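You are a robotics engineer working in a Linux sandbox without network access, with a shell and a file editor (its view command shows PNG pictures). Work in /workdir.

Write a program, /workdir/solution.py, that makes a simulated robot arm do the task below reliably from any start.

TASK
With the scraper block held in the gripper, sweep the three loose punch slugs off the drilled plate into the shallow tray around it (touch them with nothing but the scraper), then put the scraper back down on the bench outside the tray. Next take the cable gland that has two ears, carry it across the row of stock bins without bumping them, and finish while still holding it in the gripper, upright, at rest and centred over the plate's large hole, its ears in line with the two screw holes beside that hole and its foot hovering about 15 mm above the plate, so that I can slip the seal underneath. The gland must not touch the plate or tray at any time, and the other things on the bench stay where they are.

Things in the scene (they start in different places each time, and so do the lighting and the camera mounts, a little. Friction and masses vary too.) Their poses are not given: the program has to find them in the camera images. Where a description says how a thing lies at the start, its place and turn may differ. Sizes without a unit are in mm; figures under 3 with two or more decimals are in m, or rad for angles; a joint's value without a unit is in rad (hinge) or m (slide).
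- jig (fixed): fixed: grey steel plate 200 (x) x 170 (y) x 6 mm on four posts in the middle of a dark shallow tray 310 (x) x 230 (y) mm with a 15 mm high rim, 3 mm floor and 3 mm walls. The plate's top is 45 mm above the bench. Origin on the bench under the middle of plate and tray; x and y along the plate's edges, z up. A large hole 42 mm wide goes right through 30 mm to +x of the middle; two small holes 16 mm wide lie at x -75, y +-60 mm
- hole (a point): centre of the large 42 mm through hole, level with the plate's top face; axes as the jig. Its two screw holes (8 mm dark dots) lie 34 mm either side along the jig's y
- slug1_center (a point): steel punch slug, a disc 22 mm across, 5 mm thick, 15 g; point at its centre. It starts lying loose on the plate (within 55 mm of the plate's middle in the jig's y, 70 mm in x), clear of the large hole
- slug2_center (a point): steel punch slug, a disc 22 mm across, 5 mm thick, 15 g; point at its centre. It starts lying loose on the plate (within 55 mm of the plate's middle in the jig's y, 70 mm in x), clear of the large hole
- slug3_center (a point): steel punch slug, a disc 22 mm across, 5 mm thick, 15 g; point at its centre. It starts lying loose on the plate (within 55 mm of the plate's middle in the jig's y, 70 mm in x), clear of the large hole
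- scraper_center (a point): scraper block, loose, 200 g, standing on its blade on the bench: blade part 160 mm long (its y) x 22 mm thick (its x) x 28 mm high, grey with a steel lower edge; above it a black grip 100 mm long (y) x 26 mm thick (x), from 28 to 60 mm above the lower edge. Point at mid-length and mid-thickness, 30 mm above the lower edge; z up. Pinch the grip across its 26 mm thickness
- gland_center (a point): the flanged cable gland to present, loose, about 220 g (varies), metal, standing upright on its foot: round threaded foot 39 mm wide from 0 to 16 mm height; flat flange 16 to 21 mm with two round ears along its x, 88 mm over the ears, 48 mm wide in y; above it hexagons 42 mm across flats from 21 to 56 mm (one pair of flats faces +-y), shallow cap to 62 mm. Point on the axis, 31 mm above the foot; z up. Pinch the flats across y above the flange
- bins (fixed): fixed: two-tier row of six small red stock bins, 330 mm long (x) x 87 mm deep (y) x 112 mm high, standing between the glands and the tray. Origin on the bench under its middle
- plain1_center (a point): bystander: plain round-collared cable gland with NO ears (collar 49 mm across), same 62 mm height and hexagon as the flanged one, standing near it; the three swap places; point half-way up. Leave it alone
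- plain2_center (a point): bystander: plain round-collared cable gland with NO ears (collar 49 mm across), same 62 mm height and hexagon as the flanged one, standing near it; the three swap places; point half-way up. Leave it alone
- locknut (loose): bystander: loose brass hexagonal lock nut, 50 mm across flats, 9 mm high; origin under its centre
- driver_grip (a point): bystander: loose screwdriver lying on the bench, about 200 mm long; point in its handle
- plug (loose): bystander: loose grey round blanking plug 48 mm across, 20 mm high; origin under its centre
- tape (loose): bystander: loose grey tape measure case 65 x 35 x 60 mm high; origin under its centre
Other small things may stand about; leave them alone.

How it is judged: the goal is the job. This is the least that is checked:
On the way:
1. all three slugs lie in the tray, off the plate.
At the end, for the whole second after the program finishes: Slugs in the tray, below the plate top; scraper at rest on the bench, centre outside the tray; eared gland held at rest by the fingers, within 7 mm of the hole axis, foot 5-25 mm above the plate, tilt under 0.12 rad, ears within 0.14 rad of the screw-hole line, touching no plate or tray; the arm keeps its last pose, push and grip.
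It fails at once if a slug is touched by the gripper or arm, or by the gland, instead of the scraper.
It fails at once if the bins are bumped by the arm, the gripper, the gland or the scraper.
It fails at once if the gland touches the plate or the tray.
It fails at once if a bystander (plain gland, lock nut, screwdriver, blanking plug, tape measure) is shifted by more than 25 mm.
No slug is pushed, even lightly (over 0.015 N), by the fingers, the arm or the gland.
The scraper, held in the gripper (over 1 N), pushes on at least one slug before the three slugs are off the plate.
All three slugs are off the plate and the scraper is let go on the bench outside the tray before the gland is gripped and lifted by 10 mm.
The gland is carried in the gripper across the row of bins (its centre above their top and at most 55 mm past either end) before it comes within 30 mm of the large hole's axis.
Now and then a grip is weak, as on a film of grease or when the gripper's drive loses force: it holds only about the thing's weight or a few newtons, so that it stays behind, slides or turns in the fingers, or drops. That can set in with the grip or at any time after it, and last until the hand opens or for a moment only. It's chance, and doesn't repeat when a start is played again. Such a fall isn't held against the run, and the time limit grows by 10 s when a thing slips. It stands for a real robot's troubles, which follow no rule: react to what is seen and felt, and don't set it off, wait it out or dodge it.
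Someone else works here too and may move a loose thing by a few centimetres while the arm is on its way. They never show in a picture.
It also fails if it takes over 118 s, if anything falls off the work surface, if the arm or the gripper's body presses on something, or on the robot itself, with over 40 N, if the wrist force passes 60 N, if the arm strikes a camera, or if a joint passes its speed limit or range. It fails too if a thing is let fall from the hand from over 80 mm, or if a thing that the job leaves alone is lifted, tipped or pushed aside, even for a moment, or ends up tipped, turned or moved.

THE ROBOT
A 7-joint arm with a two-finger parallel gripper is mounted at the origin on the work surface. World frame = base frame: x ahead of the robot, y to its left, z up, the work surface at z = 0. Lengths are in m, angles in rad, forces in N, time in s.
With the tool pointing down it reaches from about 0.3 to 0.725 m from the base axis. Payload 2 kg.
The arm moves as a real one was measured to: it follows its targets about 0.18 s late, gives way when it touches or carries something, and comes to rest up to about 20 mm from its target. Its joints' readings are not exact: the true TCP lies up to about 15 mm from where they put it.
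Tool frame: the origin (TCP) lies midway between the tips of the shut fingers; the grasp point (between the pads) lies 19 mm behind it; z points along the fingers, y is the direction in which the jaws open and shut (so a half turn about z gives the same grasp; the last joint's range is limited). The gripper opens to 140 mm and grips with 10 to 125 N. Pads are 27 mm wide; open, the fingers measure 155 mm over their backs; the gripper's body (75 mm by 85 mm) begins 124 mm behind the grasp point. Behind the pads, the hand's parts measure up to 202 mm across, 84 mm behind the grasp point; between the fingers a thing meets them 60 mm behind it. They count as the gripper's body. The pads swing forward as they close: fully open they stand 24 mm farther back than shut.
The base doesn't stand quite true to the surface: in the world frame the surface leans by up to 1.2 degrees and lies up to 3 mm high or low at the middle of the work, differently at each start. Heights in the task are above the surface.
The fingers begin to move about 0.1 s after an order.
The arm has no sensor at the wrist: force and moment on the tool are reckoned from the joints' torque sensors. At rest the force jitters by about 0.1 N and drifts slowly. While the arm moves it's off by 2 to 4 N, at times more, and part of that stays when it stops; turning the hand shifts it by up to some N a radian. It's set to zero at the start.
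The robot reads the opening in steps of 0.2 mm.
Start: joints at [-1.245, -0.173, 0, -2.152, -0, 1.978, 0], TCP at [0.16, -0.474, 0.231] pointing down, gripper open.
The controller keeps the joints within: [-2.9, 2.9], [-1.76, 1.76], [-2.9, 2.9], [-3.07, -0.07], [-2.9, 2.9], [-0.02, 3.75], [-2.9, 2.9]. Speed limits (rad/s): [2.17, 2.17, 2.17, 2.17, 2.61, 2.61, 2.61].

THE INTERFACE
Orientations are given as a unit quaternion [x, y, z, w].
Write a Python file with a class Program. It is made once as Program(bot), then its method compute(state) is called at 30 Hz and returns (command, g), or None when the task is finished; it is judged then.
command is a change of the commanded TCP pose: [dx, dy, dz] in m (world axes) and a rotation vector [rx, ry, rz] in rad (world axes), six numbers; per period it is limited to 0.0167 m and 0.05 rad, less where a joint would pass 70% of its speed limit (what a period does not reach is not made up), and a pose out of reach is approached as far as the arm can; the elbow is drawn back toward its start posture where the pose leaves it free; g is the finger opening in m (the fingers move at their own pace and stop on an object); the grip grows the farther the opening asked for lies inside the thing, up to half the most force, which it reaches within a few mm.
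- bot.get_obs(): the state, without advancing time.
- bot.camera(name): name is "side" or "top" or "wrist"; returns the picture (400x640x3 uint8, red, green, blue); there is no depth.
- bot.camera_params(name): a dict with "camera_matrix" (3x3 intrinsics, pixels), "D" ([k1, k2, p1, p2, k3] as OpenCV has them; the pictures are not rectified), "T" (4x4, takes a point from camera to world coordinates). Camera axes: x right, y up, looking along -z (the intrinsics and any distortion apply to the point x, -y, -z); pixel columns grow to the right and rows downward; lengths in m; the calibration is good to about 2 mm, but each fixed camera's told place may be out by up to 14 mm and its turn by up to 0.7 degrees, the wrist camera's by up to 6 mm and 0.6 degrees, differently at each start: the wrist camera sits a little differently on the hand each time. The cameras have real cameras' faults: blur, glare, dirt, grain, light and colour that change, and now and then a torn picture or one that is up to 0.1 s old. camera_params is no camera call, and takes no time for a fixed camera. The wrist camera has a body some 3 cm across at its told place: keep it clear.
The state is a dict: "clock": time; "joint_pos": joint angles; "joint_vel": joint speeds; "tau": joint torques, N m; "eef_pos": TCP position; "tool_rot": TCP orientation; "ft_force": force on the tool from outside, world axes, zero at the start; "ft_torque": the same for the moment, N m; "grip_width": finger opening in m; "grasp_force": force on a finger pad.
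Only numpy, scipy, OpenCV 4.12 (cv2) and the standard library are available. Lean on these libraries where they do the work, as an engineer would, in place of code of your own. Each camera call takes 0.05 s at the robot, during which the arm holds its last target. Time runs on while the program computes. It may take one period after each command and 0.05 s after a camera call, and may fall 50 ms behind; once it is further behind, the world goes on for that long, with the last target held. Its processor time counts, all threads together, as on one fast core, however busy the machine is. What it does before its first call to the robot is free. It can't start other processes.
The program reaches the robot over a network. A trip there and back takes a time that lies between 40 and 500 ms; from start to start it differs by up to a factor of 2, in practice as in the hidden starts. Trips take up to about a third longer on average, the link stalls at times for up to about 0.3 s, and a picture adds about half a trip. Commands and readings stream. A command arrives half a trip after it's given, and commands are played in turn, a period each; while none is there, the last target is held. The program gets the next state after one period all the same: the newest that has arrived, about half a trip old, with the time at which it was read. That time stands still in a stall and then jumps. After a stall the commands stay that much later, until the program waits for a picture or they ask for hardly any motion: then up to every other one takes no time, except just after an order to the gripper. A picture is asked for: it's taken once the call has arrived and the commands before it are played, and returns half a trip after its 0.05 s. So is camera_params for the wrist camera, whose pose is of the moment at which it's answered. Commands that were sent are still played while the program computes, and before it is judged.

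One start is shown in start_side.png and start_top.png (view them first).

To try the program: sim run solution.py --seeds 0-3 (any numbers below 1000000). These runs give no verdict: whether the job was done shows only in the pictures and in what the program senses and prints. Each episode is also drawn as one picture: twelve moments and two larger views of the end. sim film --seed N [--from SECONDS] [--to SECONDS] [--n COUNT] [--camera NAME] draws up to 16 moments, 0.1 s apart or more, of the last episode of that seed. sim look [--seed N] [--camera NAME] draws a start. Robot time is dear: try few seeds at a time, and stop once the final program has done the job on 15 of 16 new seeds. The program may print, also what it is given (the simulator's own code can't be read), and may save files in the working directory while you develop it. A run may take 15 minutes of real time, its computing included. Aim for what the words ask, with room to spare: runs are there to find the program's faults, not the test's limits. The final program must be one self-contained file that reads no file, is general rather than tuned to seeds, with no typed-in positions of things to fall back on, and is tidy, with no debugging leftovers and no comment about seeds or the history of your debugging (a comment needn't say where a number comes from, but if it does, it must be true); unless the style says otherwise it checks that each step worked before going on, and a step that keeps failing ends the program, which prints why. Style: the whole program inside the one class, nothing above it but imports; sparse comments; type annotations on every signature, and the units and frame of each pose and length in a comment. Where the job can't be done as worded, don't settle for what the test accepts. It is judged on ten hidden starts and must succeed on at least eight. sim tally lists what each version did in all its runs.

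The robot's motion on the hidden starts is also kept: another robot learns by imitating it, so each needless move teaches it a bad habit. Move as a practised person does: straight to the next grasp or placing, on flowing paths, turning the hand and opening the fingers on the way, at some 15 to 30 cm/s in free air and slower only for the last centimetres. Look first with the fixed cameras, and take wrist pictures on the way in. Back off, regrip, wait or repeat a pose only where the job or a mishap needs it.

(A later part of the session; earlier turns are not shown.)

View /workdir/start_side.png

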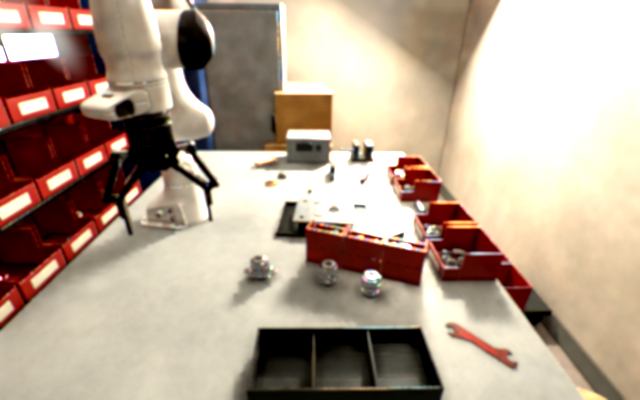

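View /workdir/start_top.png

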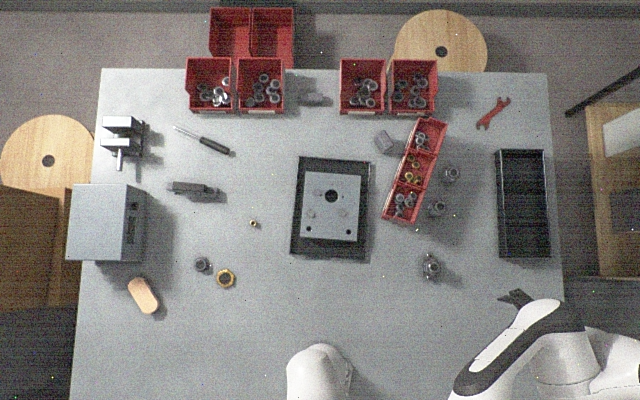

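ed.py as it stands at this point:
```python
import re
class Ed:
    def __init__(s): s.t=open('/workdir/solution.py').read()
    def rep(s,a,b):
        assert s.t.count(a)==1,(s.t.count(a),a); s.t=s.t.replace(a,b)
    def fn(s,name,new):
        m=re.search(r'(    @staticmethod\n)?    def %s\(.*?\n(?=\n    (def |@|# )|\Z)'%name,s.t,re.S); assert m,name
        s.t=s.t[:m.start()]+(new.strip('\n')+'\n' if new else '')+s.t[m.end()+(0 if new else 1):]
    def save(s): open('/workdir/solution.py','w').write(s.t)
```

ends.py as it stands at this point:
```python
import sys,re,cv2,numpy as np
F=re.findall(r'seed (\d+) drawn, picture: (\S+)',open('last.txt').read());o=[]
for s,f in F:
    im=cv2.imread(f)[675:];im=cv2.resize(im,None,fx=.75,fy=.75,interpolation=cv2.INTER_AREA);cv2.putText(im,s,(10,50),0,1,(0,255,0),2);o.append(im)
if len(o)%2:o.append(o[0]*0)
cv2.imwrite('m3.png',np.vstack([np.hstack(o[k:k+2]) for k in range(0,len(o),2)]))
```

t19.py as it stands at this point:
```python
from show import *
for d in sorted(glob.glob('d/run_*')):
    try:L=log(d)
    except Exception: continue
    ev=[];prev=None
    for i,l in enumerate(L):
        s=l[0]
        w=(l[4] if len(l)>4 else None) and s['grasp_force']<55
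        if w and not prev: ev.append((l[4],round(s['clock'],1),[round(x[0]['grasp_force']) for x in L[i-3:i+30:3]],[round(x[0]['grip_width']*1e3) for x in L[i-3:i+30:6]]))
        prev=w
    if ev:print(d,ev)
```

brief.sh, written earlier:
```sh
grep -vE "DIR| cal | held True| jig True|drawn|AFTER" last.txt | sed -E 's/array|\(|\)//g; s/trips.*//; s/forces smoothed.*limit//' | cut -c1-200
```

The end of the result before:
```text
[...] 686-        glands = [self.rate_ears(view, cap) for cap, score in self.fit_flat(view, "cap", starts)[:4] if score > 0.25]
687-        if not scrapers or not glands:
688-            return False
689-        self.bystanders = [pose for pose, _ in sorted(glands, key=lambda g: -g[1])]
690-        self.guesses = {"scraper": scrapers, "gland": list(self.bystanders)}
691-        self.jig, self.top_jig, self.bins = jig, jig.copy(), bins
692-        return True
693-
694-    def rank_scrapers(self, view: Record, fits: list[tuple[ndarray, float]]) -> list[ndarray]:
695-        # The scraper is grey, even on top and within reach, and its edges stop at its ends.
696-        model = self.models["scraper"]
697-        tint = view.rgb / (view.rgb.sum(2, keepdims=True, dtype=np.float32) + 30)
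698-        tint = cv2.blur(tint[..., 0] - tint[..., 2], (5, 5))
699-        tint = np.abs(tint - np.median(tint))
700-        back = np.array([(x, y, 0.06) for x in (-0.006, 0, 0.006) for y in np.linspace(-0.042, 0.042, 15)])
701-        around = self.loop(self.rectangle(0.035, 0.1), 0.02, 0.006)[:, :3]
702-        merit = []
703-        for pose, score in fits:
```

```bash
cd /workdir && python3 - <<'E'
from ed import Ed
e=Ed();r=e.rep
r('''            return (work_area(points) & ~self.in_box(points, jig, 0.16, 0.12) & ~self.in_box(points, bins, 0.175, 0.055)
                    & self.in_box(points, bins, 0.35, 0.42))''','''            return (work_area(points) & ~self.in_box(points, jig, 0.16, 0.12)
                    & ~self.in_box(points, bins, 0.175, 0.055) & self.in_box(points, bins, 0.35, 0.42))''')
r('''    def in_reach(points: ndarray) -> ndarray:
''','''    def in_reach(points: ndarray) -> ndarray:
        # points: m, world
''')
e.save()
E
awk 'length>120{print NR": "$0}' solution.py; md5sum solution.py; : > final2.txt; for s in 400-403 404-407; do sim run solution.py --seeds $s >> final2.txt; done; cp final2.txt last.txt; bash brief.sh; python3 ends.py
```

View /workdir/m3.png

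```text
c25d1cfbfad7e14449bddbee15212035  solution.py
seed 400: ran 42.9 s, 0.81 s of it while the program computed
  peaks : {'wrist_N': 10.62, 'joint_speed': 0.57}
  printed:
    Mishap: the grip on the scraper went weak.
    Done: the gland hovers over the large hole.
seed 401: ran 41.92 s, 0.66 s of it while the program computed
  peaks : {'wrist_N': 11.04, 'joint_speed': 0.57}; upsets: ['scraper was moved 19 mm at 4.7 s']
  printed:
    Mishap: the grip on the scraper went weak.
    Done: the gland hovers over the large hole.
seed 402: ran 47.0 s, 0.86 s of it while the program computed
  peaks : {'wrist_N': 6.78, 'joint_speed': 0.31}; upsets: ['scraper was moved 20 mm at 6.2 s']
  printed:
    Mishap: the grip on the gland went weak.
    Done: the gland hovers over the large hole.
seed 403: ran 38.12 s, 0.88 s of it while the program computed
  peaks : {'wrist_N': 12.16, 'joint_speed': 0.35}; upsets: ['scraper was moved 28 mm at 4.6 s']
  printed:
    Done: the gland hovers over the large hole.
4 run
seed 404: ran 38.74 s, 0.75 s of it while the program computed
  peaks : {'wrist_N': 9.93, 'joint_speed': 0.42}; upsets: ['scraper was moved 27 mm at 4.7 s']
  printed:
    Done: the gland hovers over the large hole.
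seed 405: ran 38.11 s, 0.79 s of it while the program computed
  peaks : {'wrist_N': 14.4, 'joint_speed': 0.51}
  printed:
    Done: the gland hovers over the large hole.
seed 406: ran 34.15 s, 0.6 s of it while the program computed
  peaks : {'wrist_N': 18.43, 'joint_speed': 0.33}
  printed:
    Done: the gland hovers over the large hole.
seed 407: ran 49.41 s, 0.77 s of it while the program computed
  peaks : {'wrist_N': 12.4, 'joint_speed': 0.32}
  printed:
    Mishap: the grip on the scraper went weak.
    Mishap: the grip on the gland went weak.
    Done: the gland hovers over the large hole.
4 run
```

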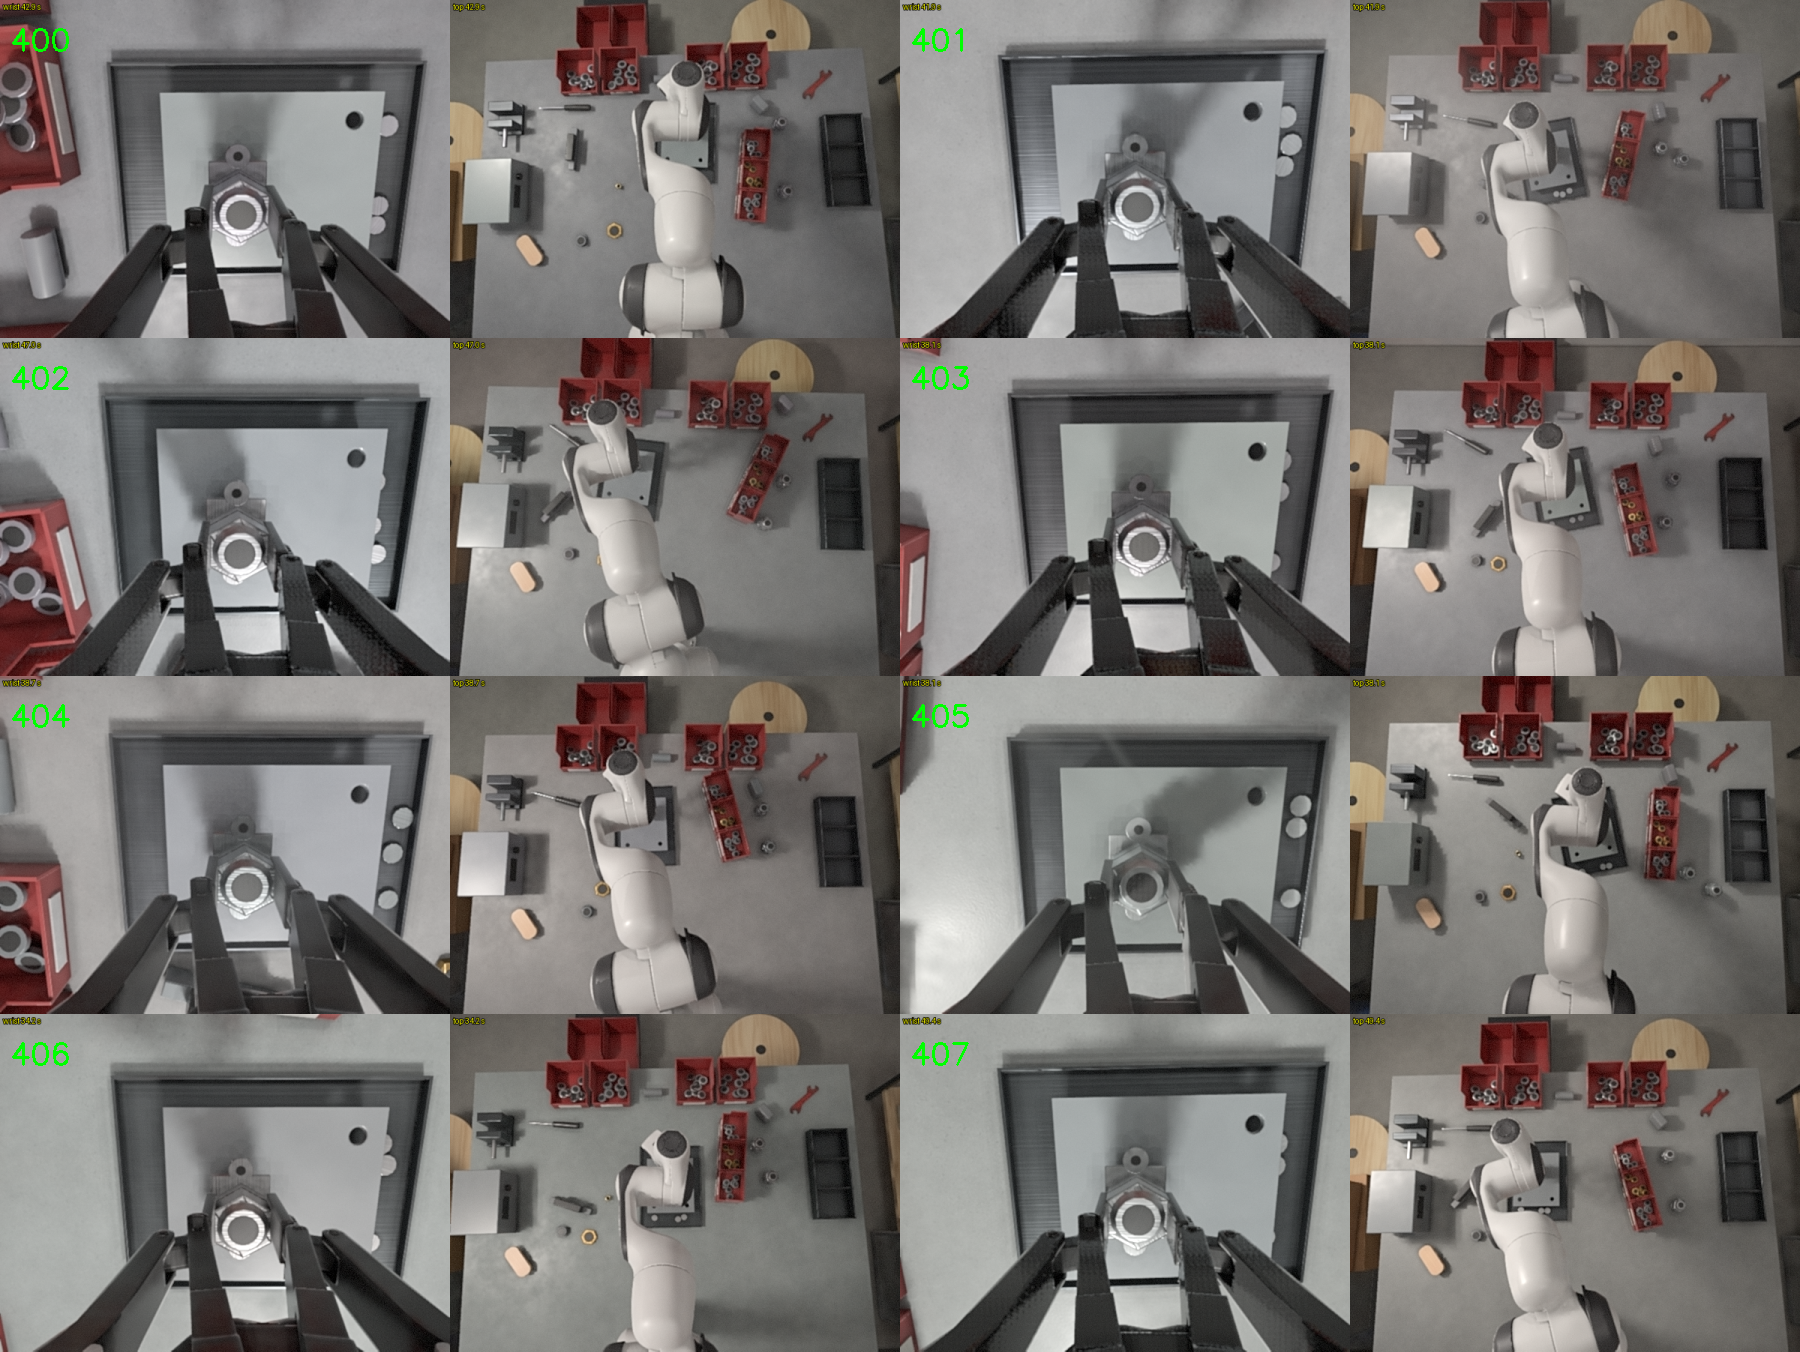

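```bash
cd /workdir && python3 t19.py | tail -12 | cut -c1-330; : > f3.txt; for s in 408-411 412-415; do sim run solution.py --seeds $s >> f3.txt; done; cat f3.txt >> final2.txt; cp f3.txt last.txt; bash brief.sh; python3 ends.py; sim tally | tail -3
```

View /workdir/m3.png

```text
d/run_1799220058_24405 [('gland', 36.7, [0, 49, 64, 64, 64, 64, 64, 64, 64, 63, 63], [58, 40, 40, 40, 40, 40])]
d/run_1799220181_28155 [('scraper', 8.4, [0, 40, 63, 63, 63, 63, 63, 63, 63, 63, 63], [40, 24, 24, 24, 24, 24]), ('gland', 28.7, [0, 52, 64, 64, 64, 64, 64, 64, 63, 63, 63], [53, 40, 40, 40, 40, 40])]
d/run_1799220181_28158 [('scraper', 9.3, [0, 49, 64, 63, 63, 63, 63, 63, 63, 63, 63], [38, 24, 24, 24, 24, 24])]
d/run_1799220182_28156 [('scraper', 9.5, [0, 50, 62, 63, 63, 63, 63, 63, 63, 62, 62], [39, 24, 24, 24, 24, 24])]
d/run_1799220271_30506 [('scraper', 8.1, [63, 46, 13, 13, 13, 12, 12, 12, 11, 11, 11], [23, 25, 25, 25, 25, 25])]
d/run_1799220278_30942 [('scraper', 8.8, [0, 43, 62, 63, 63, 63, 62, 62, 62, 62, 62], [37, 23, 23, 23, 23, 23]), ('scraper', 17.3, [0, 42, 62, 62, 62, 62, 62, 62, 62, 62, 62], [39, 23, 23, 23, 23, 23]), ('gland', 45.4, [65, 48, 35, 34, 34, 34, 34, 34, 34, 34, 34], [40, 41, 41, 41, 41, 41])]
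d/run_1799220284_31141 [('scraper', 8.5, [0, 49, 63, 63, 63, 63, 63, 63, 63, 63, 63], [40, 24, 24, 24, 24, 24]), ('gland', 28.6, [0, 48, 63, 63, 63, 63, 63, 63, 63, 63, 63], [54, 39, 39, 39, 39, 39])]
d/run_1799220362_32696 [('scraper', 9.0, [0, 42, 64, 64, 64, 64, 64, 64, 63, 63, 63], [42, 24, 24, 24, 24, 24])]
d/run_1799221393_8711 [('scraper', 13.6, [63, 11, 11, 11, 11, 11, 11, 10, 10, 10, 10], [23, 26, 26, 26, 26, 26]), ('gland', 35.4, [63, 42, 14, 14, 14, 14, 14, 14, 14, 14, 14], [40, 42, 42, 42, 42, 42])]
d/run_1799221394_8716 [('scraper', 10.4, [63, 28, 12, 12, 12, 12, 12, 12, 12, 12, 12], [24, 26, 26, 26, 26, 26]), ('gland', 40.1, [63, 20, 12, 12, 12, 12, 12, 12, 12, 12, 12], [40, 42, 42, 42, 42, 42])]
d/run_1799221908_12977 [('gland', 30.1, [64, 32, 18, 17, 17, 16, 69, 69, 69, 69, 69], [40, 41, 41, 39, 39, 39])]
d/run_1799222842_702 [('scraper', 16.1, [61, 25, 17, 17, 17, 17, 17, 17, 17, 17, 17], [25, 26, 26, 26, 26, 26])]
seed 408: ran 40.29 s, 1.04 s of it while the program computed
  peaks : {'wrist_N': 15.37, 'joint_speed': 0.59}; upsets: ['scraper was moved 26 mm at 5.7 s']
  printed:
    Done: the gland hovers over the large hole.
seed 409: ran 34.52 s, 0.78 s of it while the program computed
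  peaks : {'wrist_N': 13.81, 'joint_speed': 0.33}
  printed:
    Done: the gland hovers over the large hole.
seed 410: ran 37.1 s, 0.94 s of it while the program computed
  peaks : {'wrist_N': 15.4, 'joint_speed': 0.38}
  printed:
    Done: the gland hovers over the large hole.
seed 411: ran 39.98 s, 0.62 s of it while the program computed
  peaks : {'wrist_N': 10.61, 'joint_speed': 0.4}; upsets: ['scraper was moved 29 mm at 5.3 s']
  printed:
    Mishap: the grip on the gland went weak.
    Done: the gland hovers over the large hole.
4 run
seed 412: ran 45.84 s, 0.89 s of it while the program computed
  peaks : {'wrist_N': 17.68, 'joint_speed': 0.31}
  printed:
    Mishap: the grip on the scraper went weak.
    Done: the gland hovers over the large hole.
seed 413: ran 71.17 s, 0.93 s of it while the program computed
  peaks : {'wrist_N': 14.31, 'joint_speed': 0.36}; upsets: ['scraper was moved 29 mm at 5.5 s']
  printed:
    Mishap: the gland creeps in the fingers.
    Mishap: the gland creeps in the fingers.
    Done: the gland hovers over the large hole.
seed 414: ran 42.32 s, 0.7 s of it while the program computed
  peaks : {'wrist_N': 12.86, 'joint_speed': 0.55}
  printed:
    Done: the gland hovers over the large hole.
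seed 415: ran 53.88 s, 1.45 s of it while the program computed
  peaks : {'wrist_N': 12.54, 'joint_speed': 0.46}
  printed:
    Mishap: the grip on the scraper went weak.
    Mishap: the scraper slipped out of the fingers.
    Mishap: the grip on the gland went weak.
    Mishap: the grip on the gland went weak.
    Mishap: the gland slipped out of the fingers.
    Done: the gland hovers over the large hole.
4 run
version 15, dev.py: 1 runs, on seeds 305; peak wrist force 32 N, highest fall 0 mm, largest shift of a thing to be left alone 0 mm
version 16, dev.py: 1 runs, on seeds 305; peak wrist force 28 N, highest fall 15 mm, largest shift of a thing to be left alone 0 mm
version 17, solution.py as it stands: 16 runs, on seeds 400-415; peak wrist force 18 N, highest fall 22 mm, largest shift of a thing to be left alone 0 mm
```

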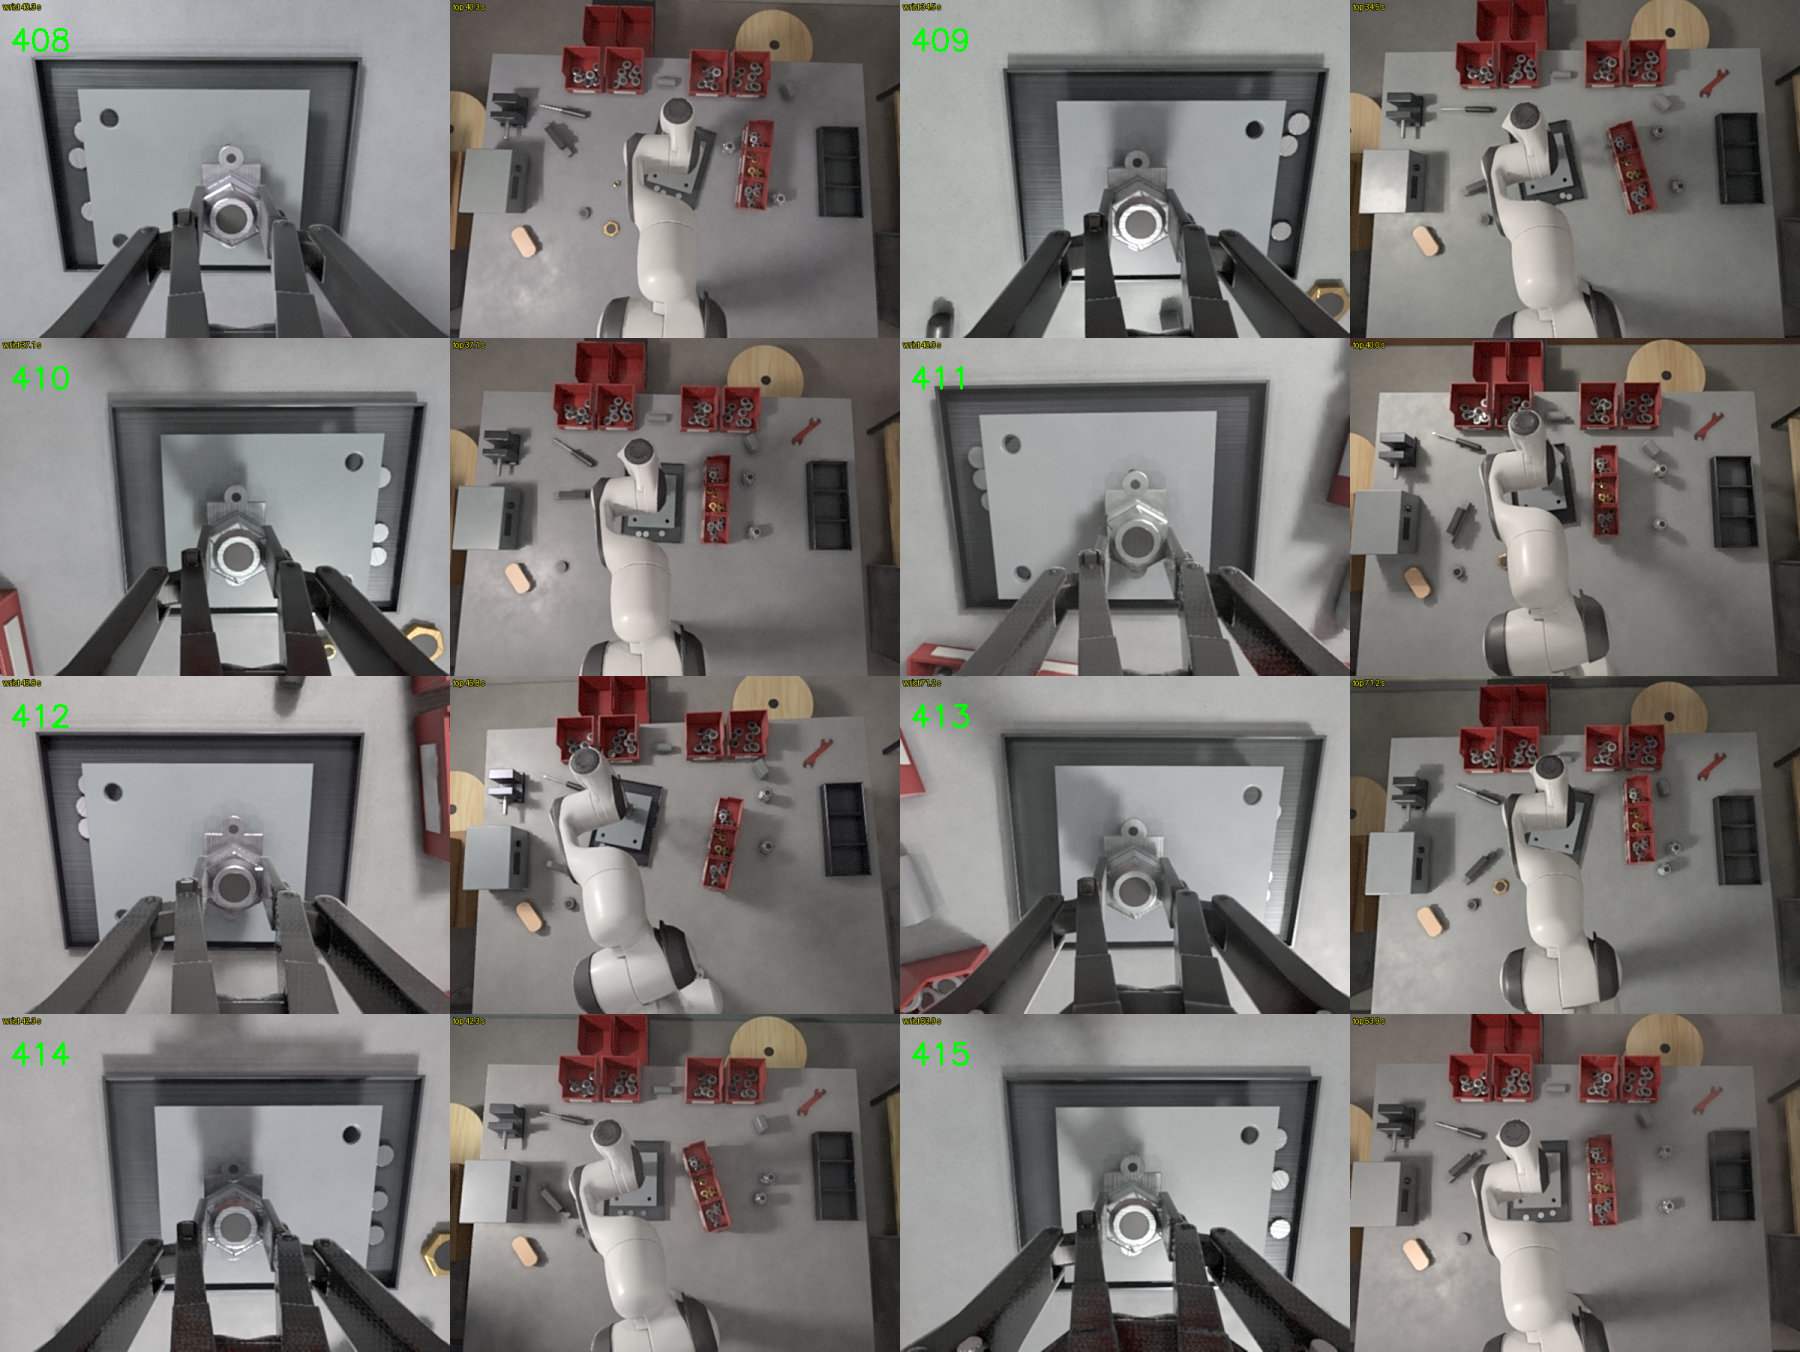

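```bash
cd /workdir && sim film --seed 413 --from 33 --to 71 --n 16 --camera wrist; sim film --seed 415 --from 30 --to 50 --n 16 --camera side; sim film --seed 415 --from 7 --to 17 --n 12 --camera wrist
```

```text
picture: /workdir/pics/part_5_413.png
picture: /workdir/pics/part_6_415.png
picture: /workdir/pics/part_7_415.png
```

View /workdir/pics/part_5_413.png

View /workdir/pics/part_6_415.png

View /workdir/pics/part_7_415.png

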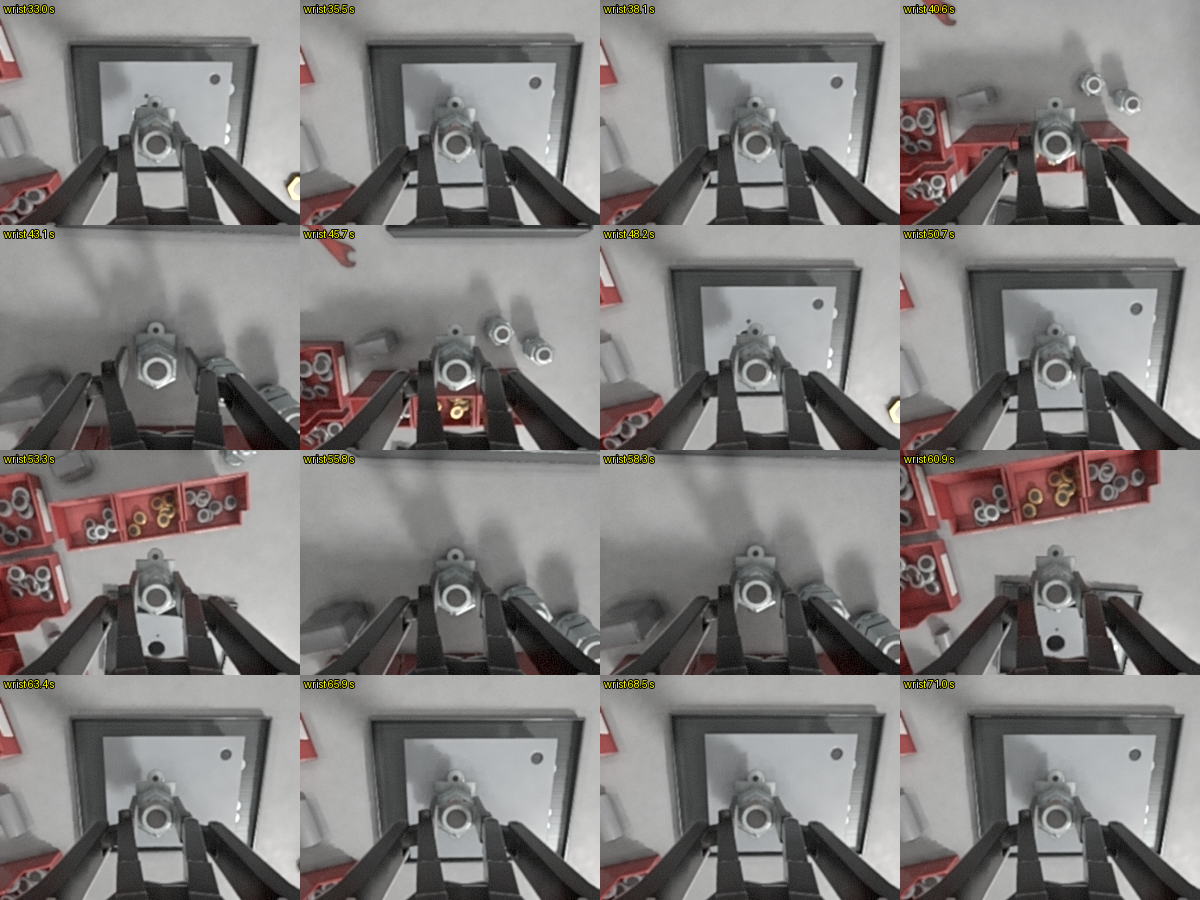

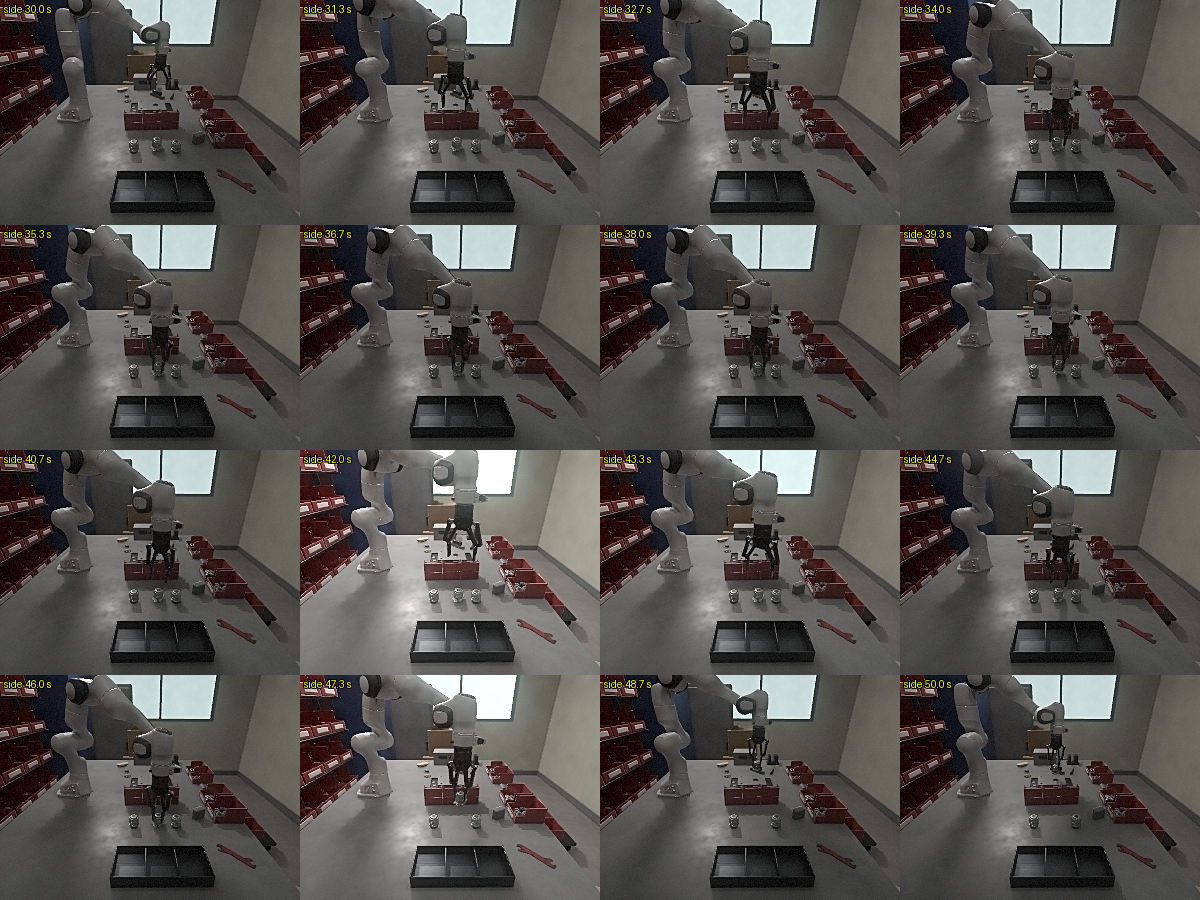

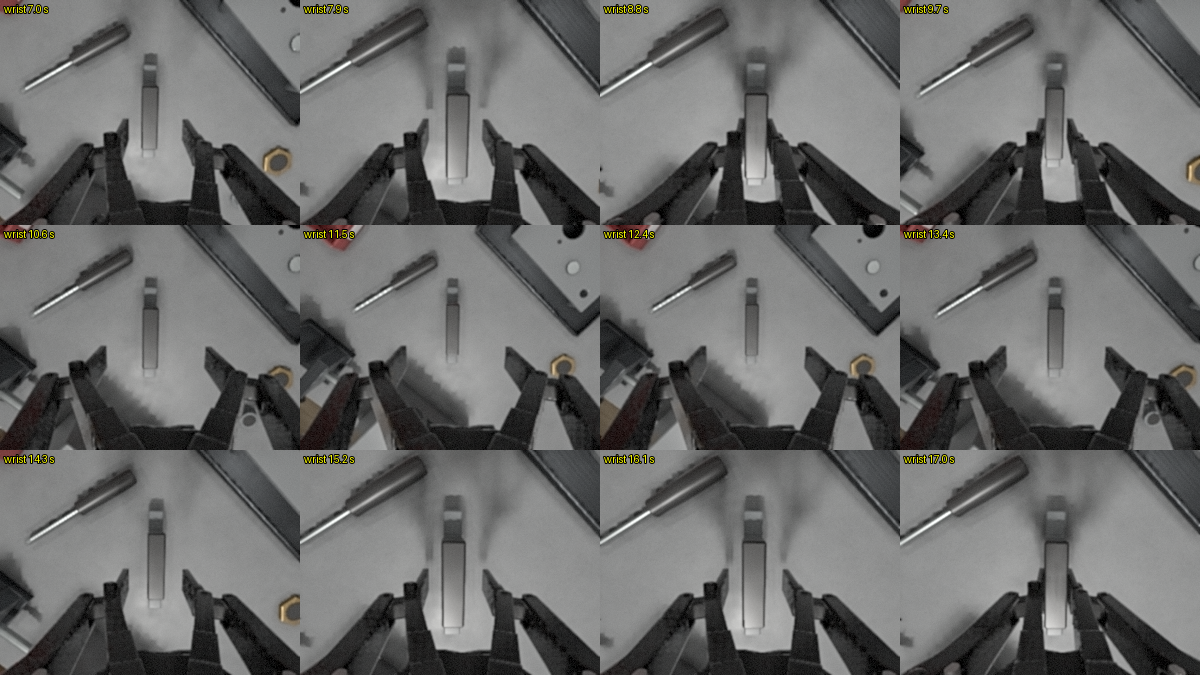

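```bash
cd /workdir && md5sum solution.py; grep -niE "seed|debug|open\(|pickle|TODO" solution.py; sim tally | tail -1; grep -c "^    Done" final2.txt; grep -c "upsets" final2.txt; grep -oE "ran \([0-9.]+" final2.txt | cut -d'(' -f2 | sort -n | tr '\n' ' '; grep -c "went weak" final2.txt
```

```text
c25d1cfbfad7e14449bddbee15212035  solution.py
version 17, solution.py as it stands: 16 runs, on seeds 400-415; peak wrist force 18 N, highest fall 22 mm, largest shift of a thing to be left alone 0 mm
16
7
34.15 34.52 37.1 38.11 38.12 38.74 39.98 40.29 41.92 42.32 42.9 45.84 47.0 49.41 53.88 71.17 10
```

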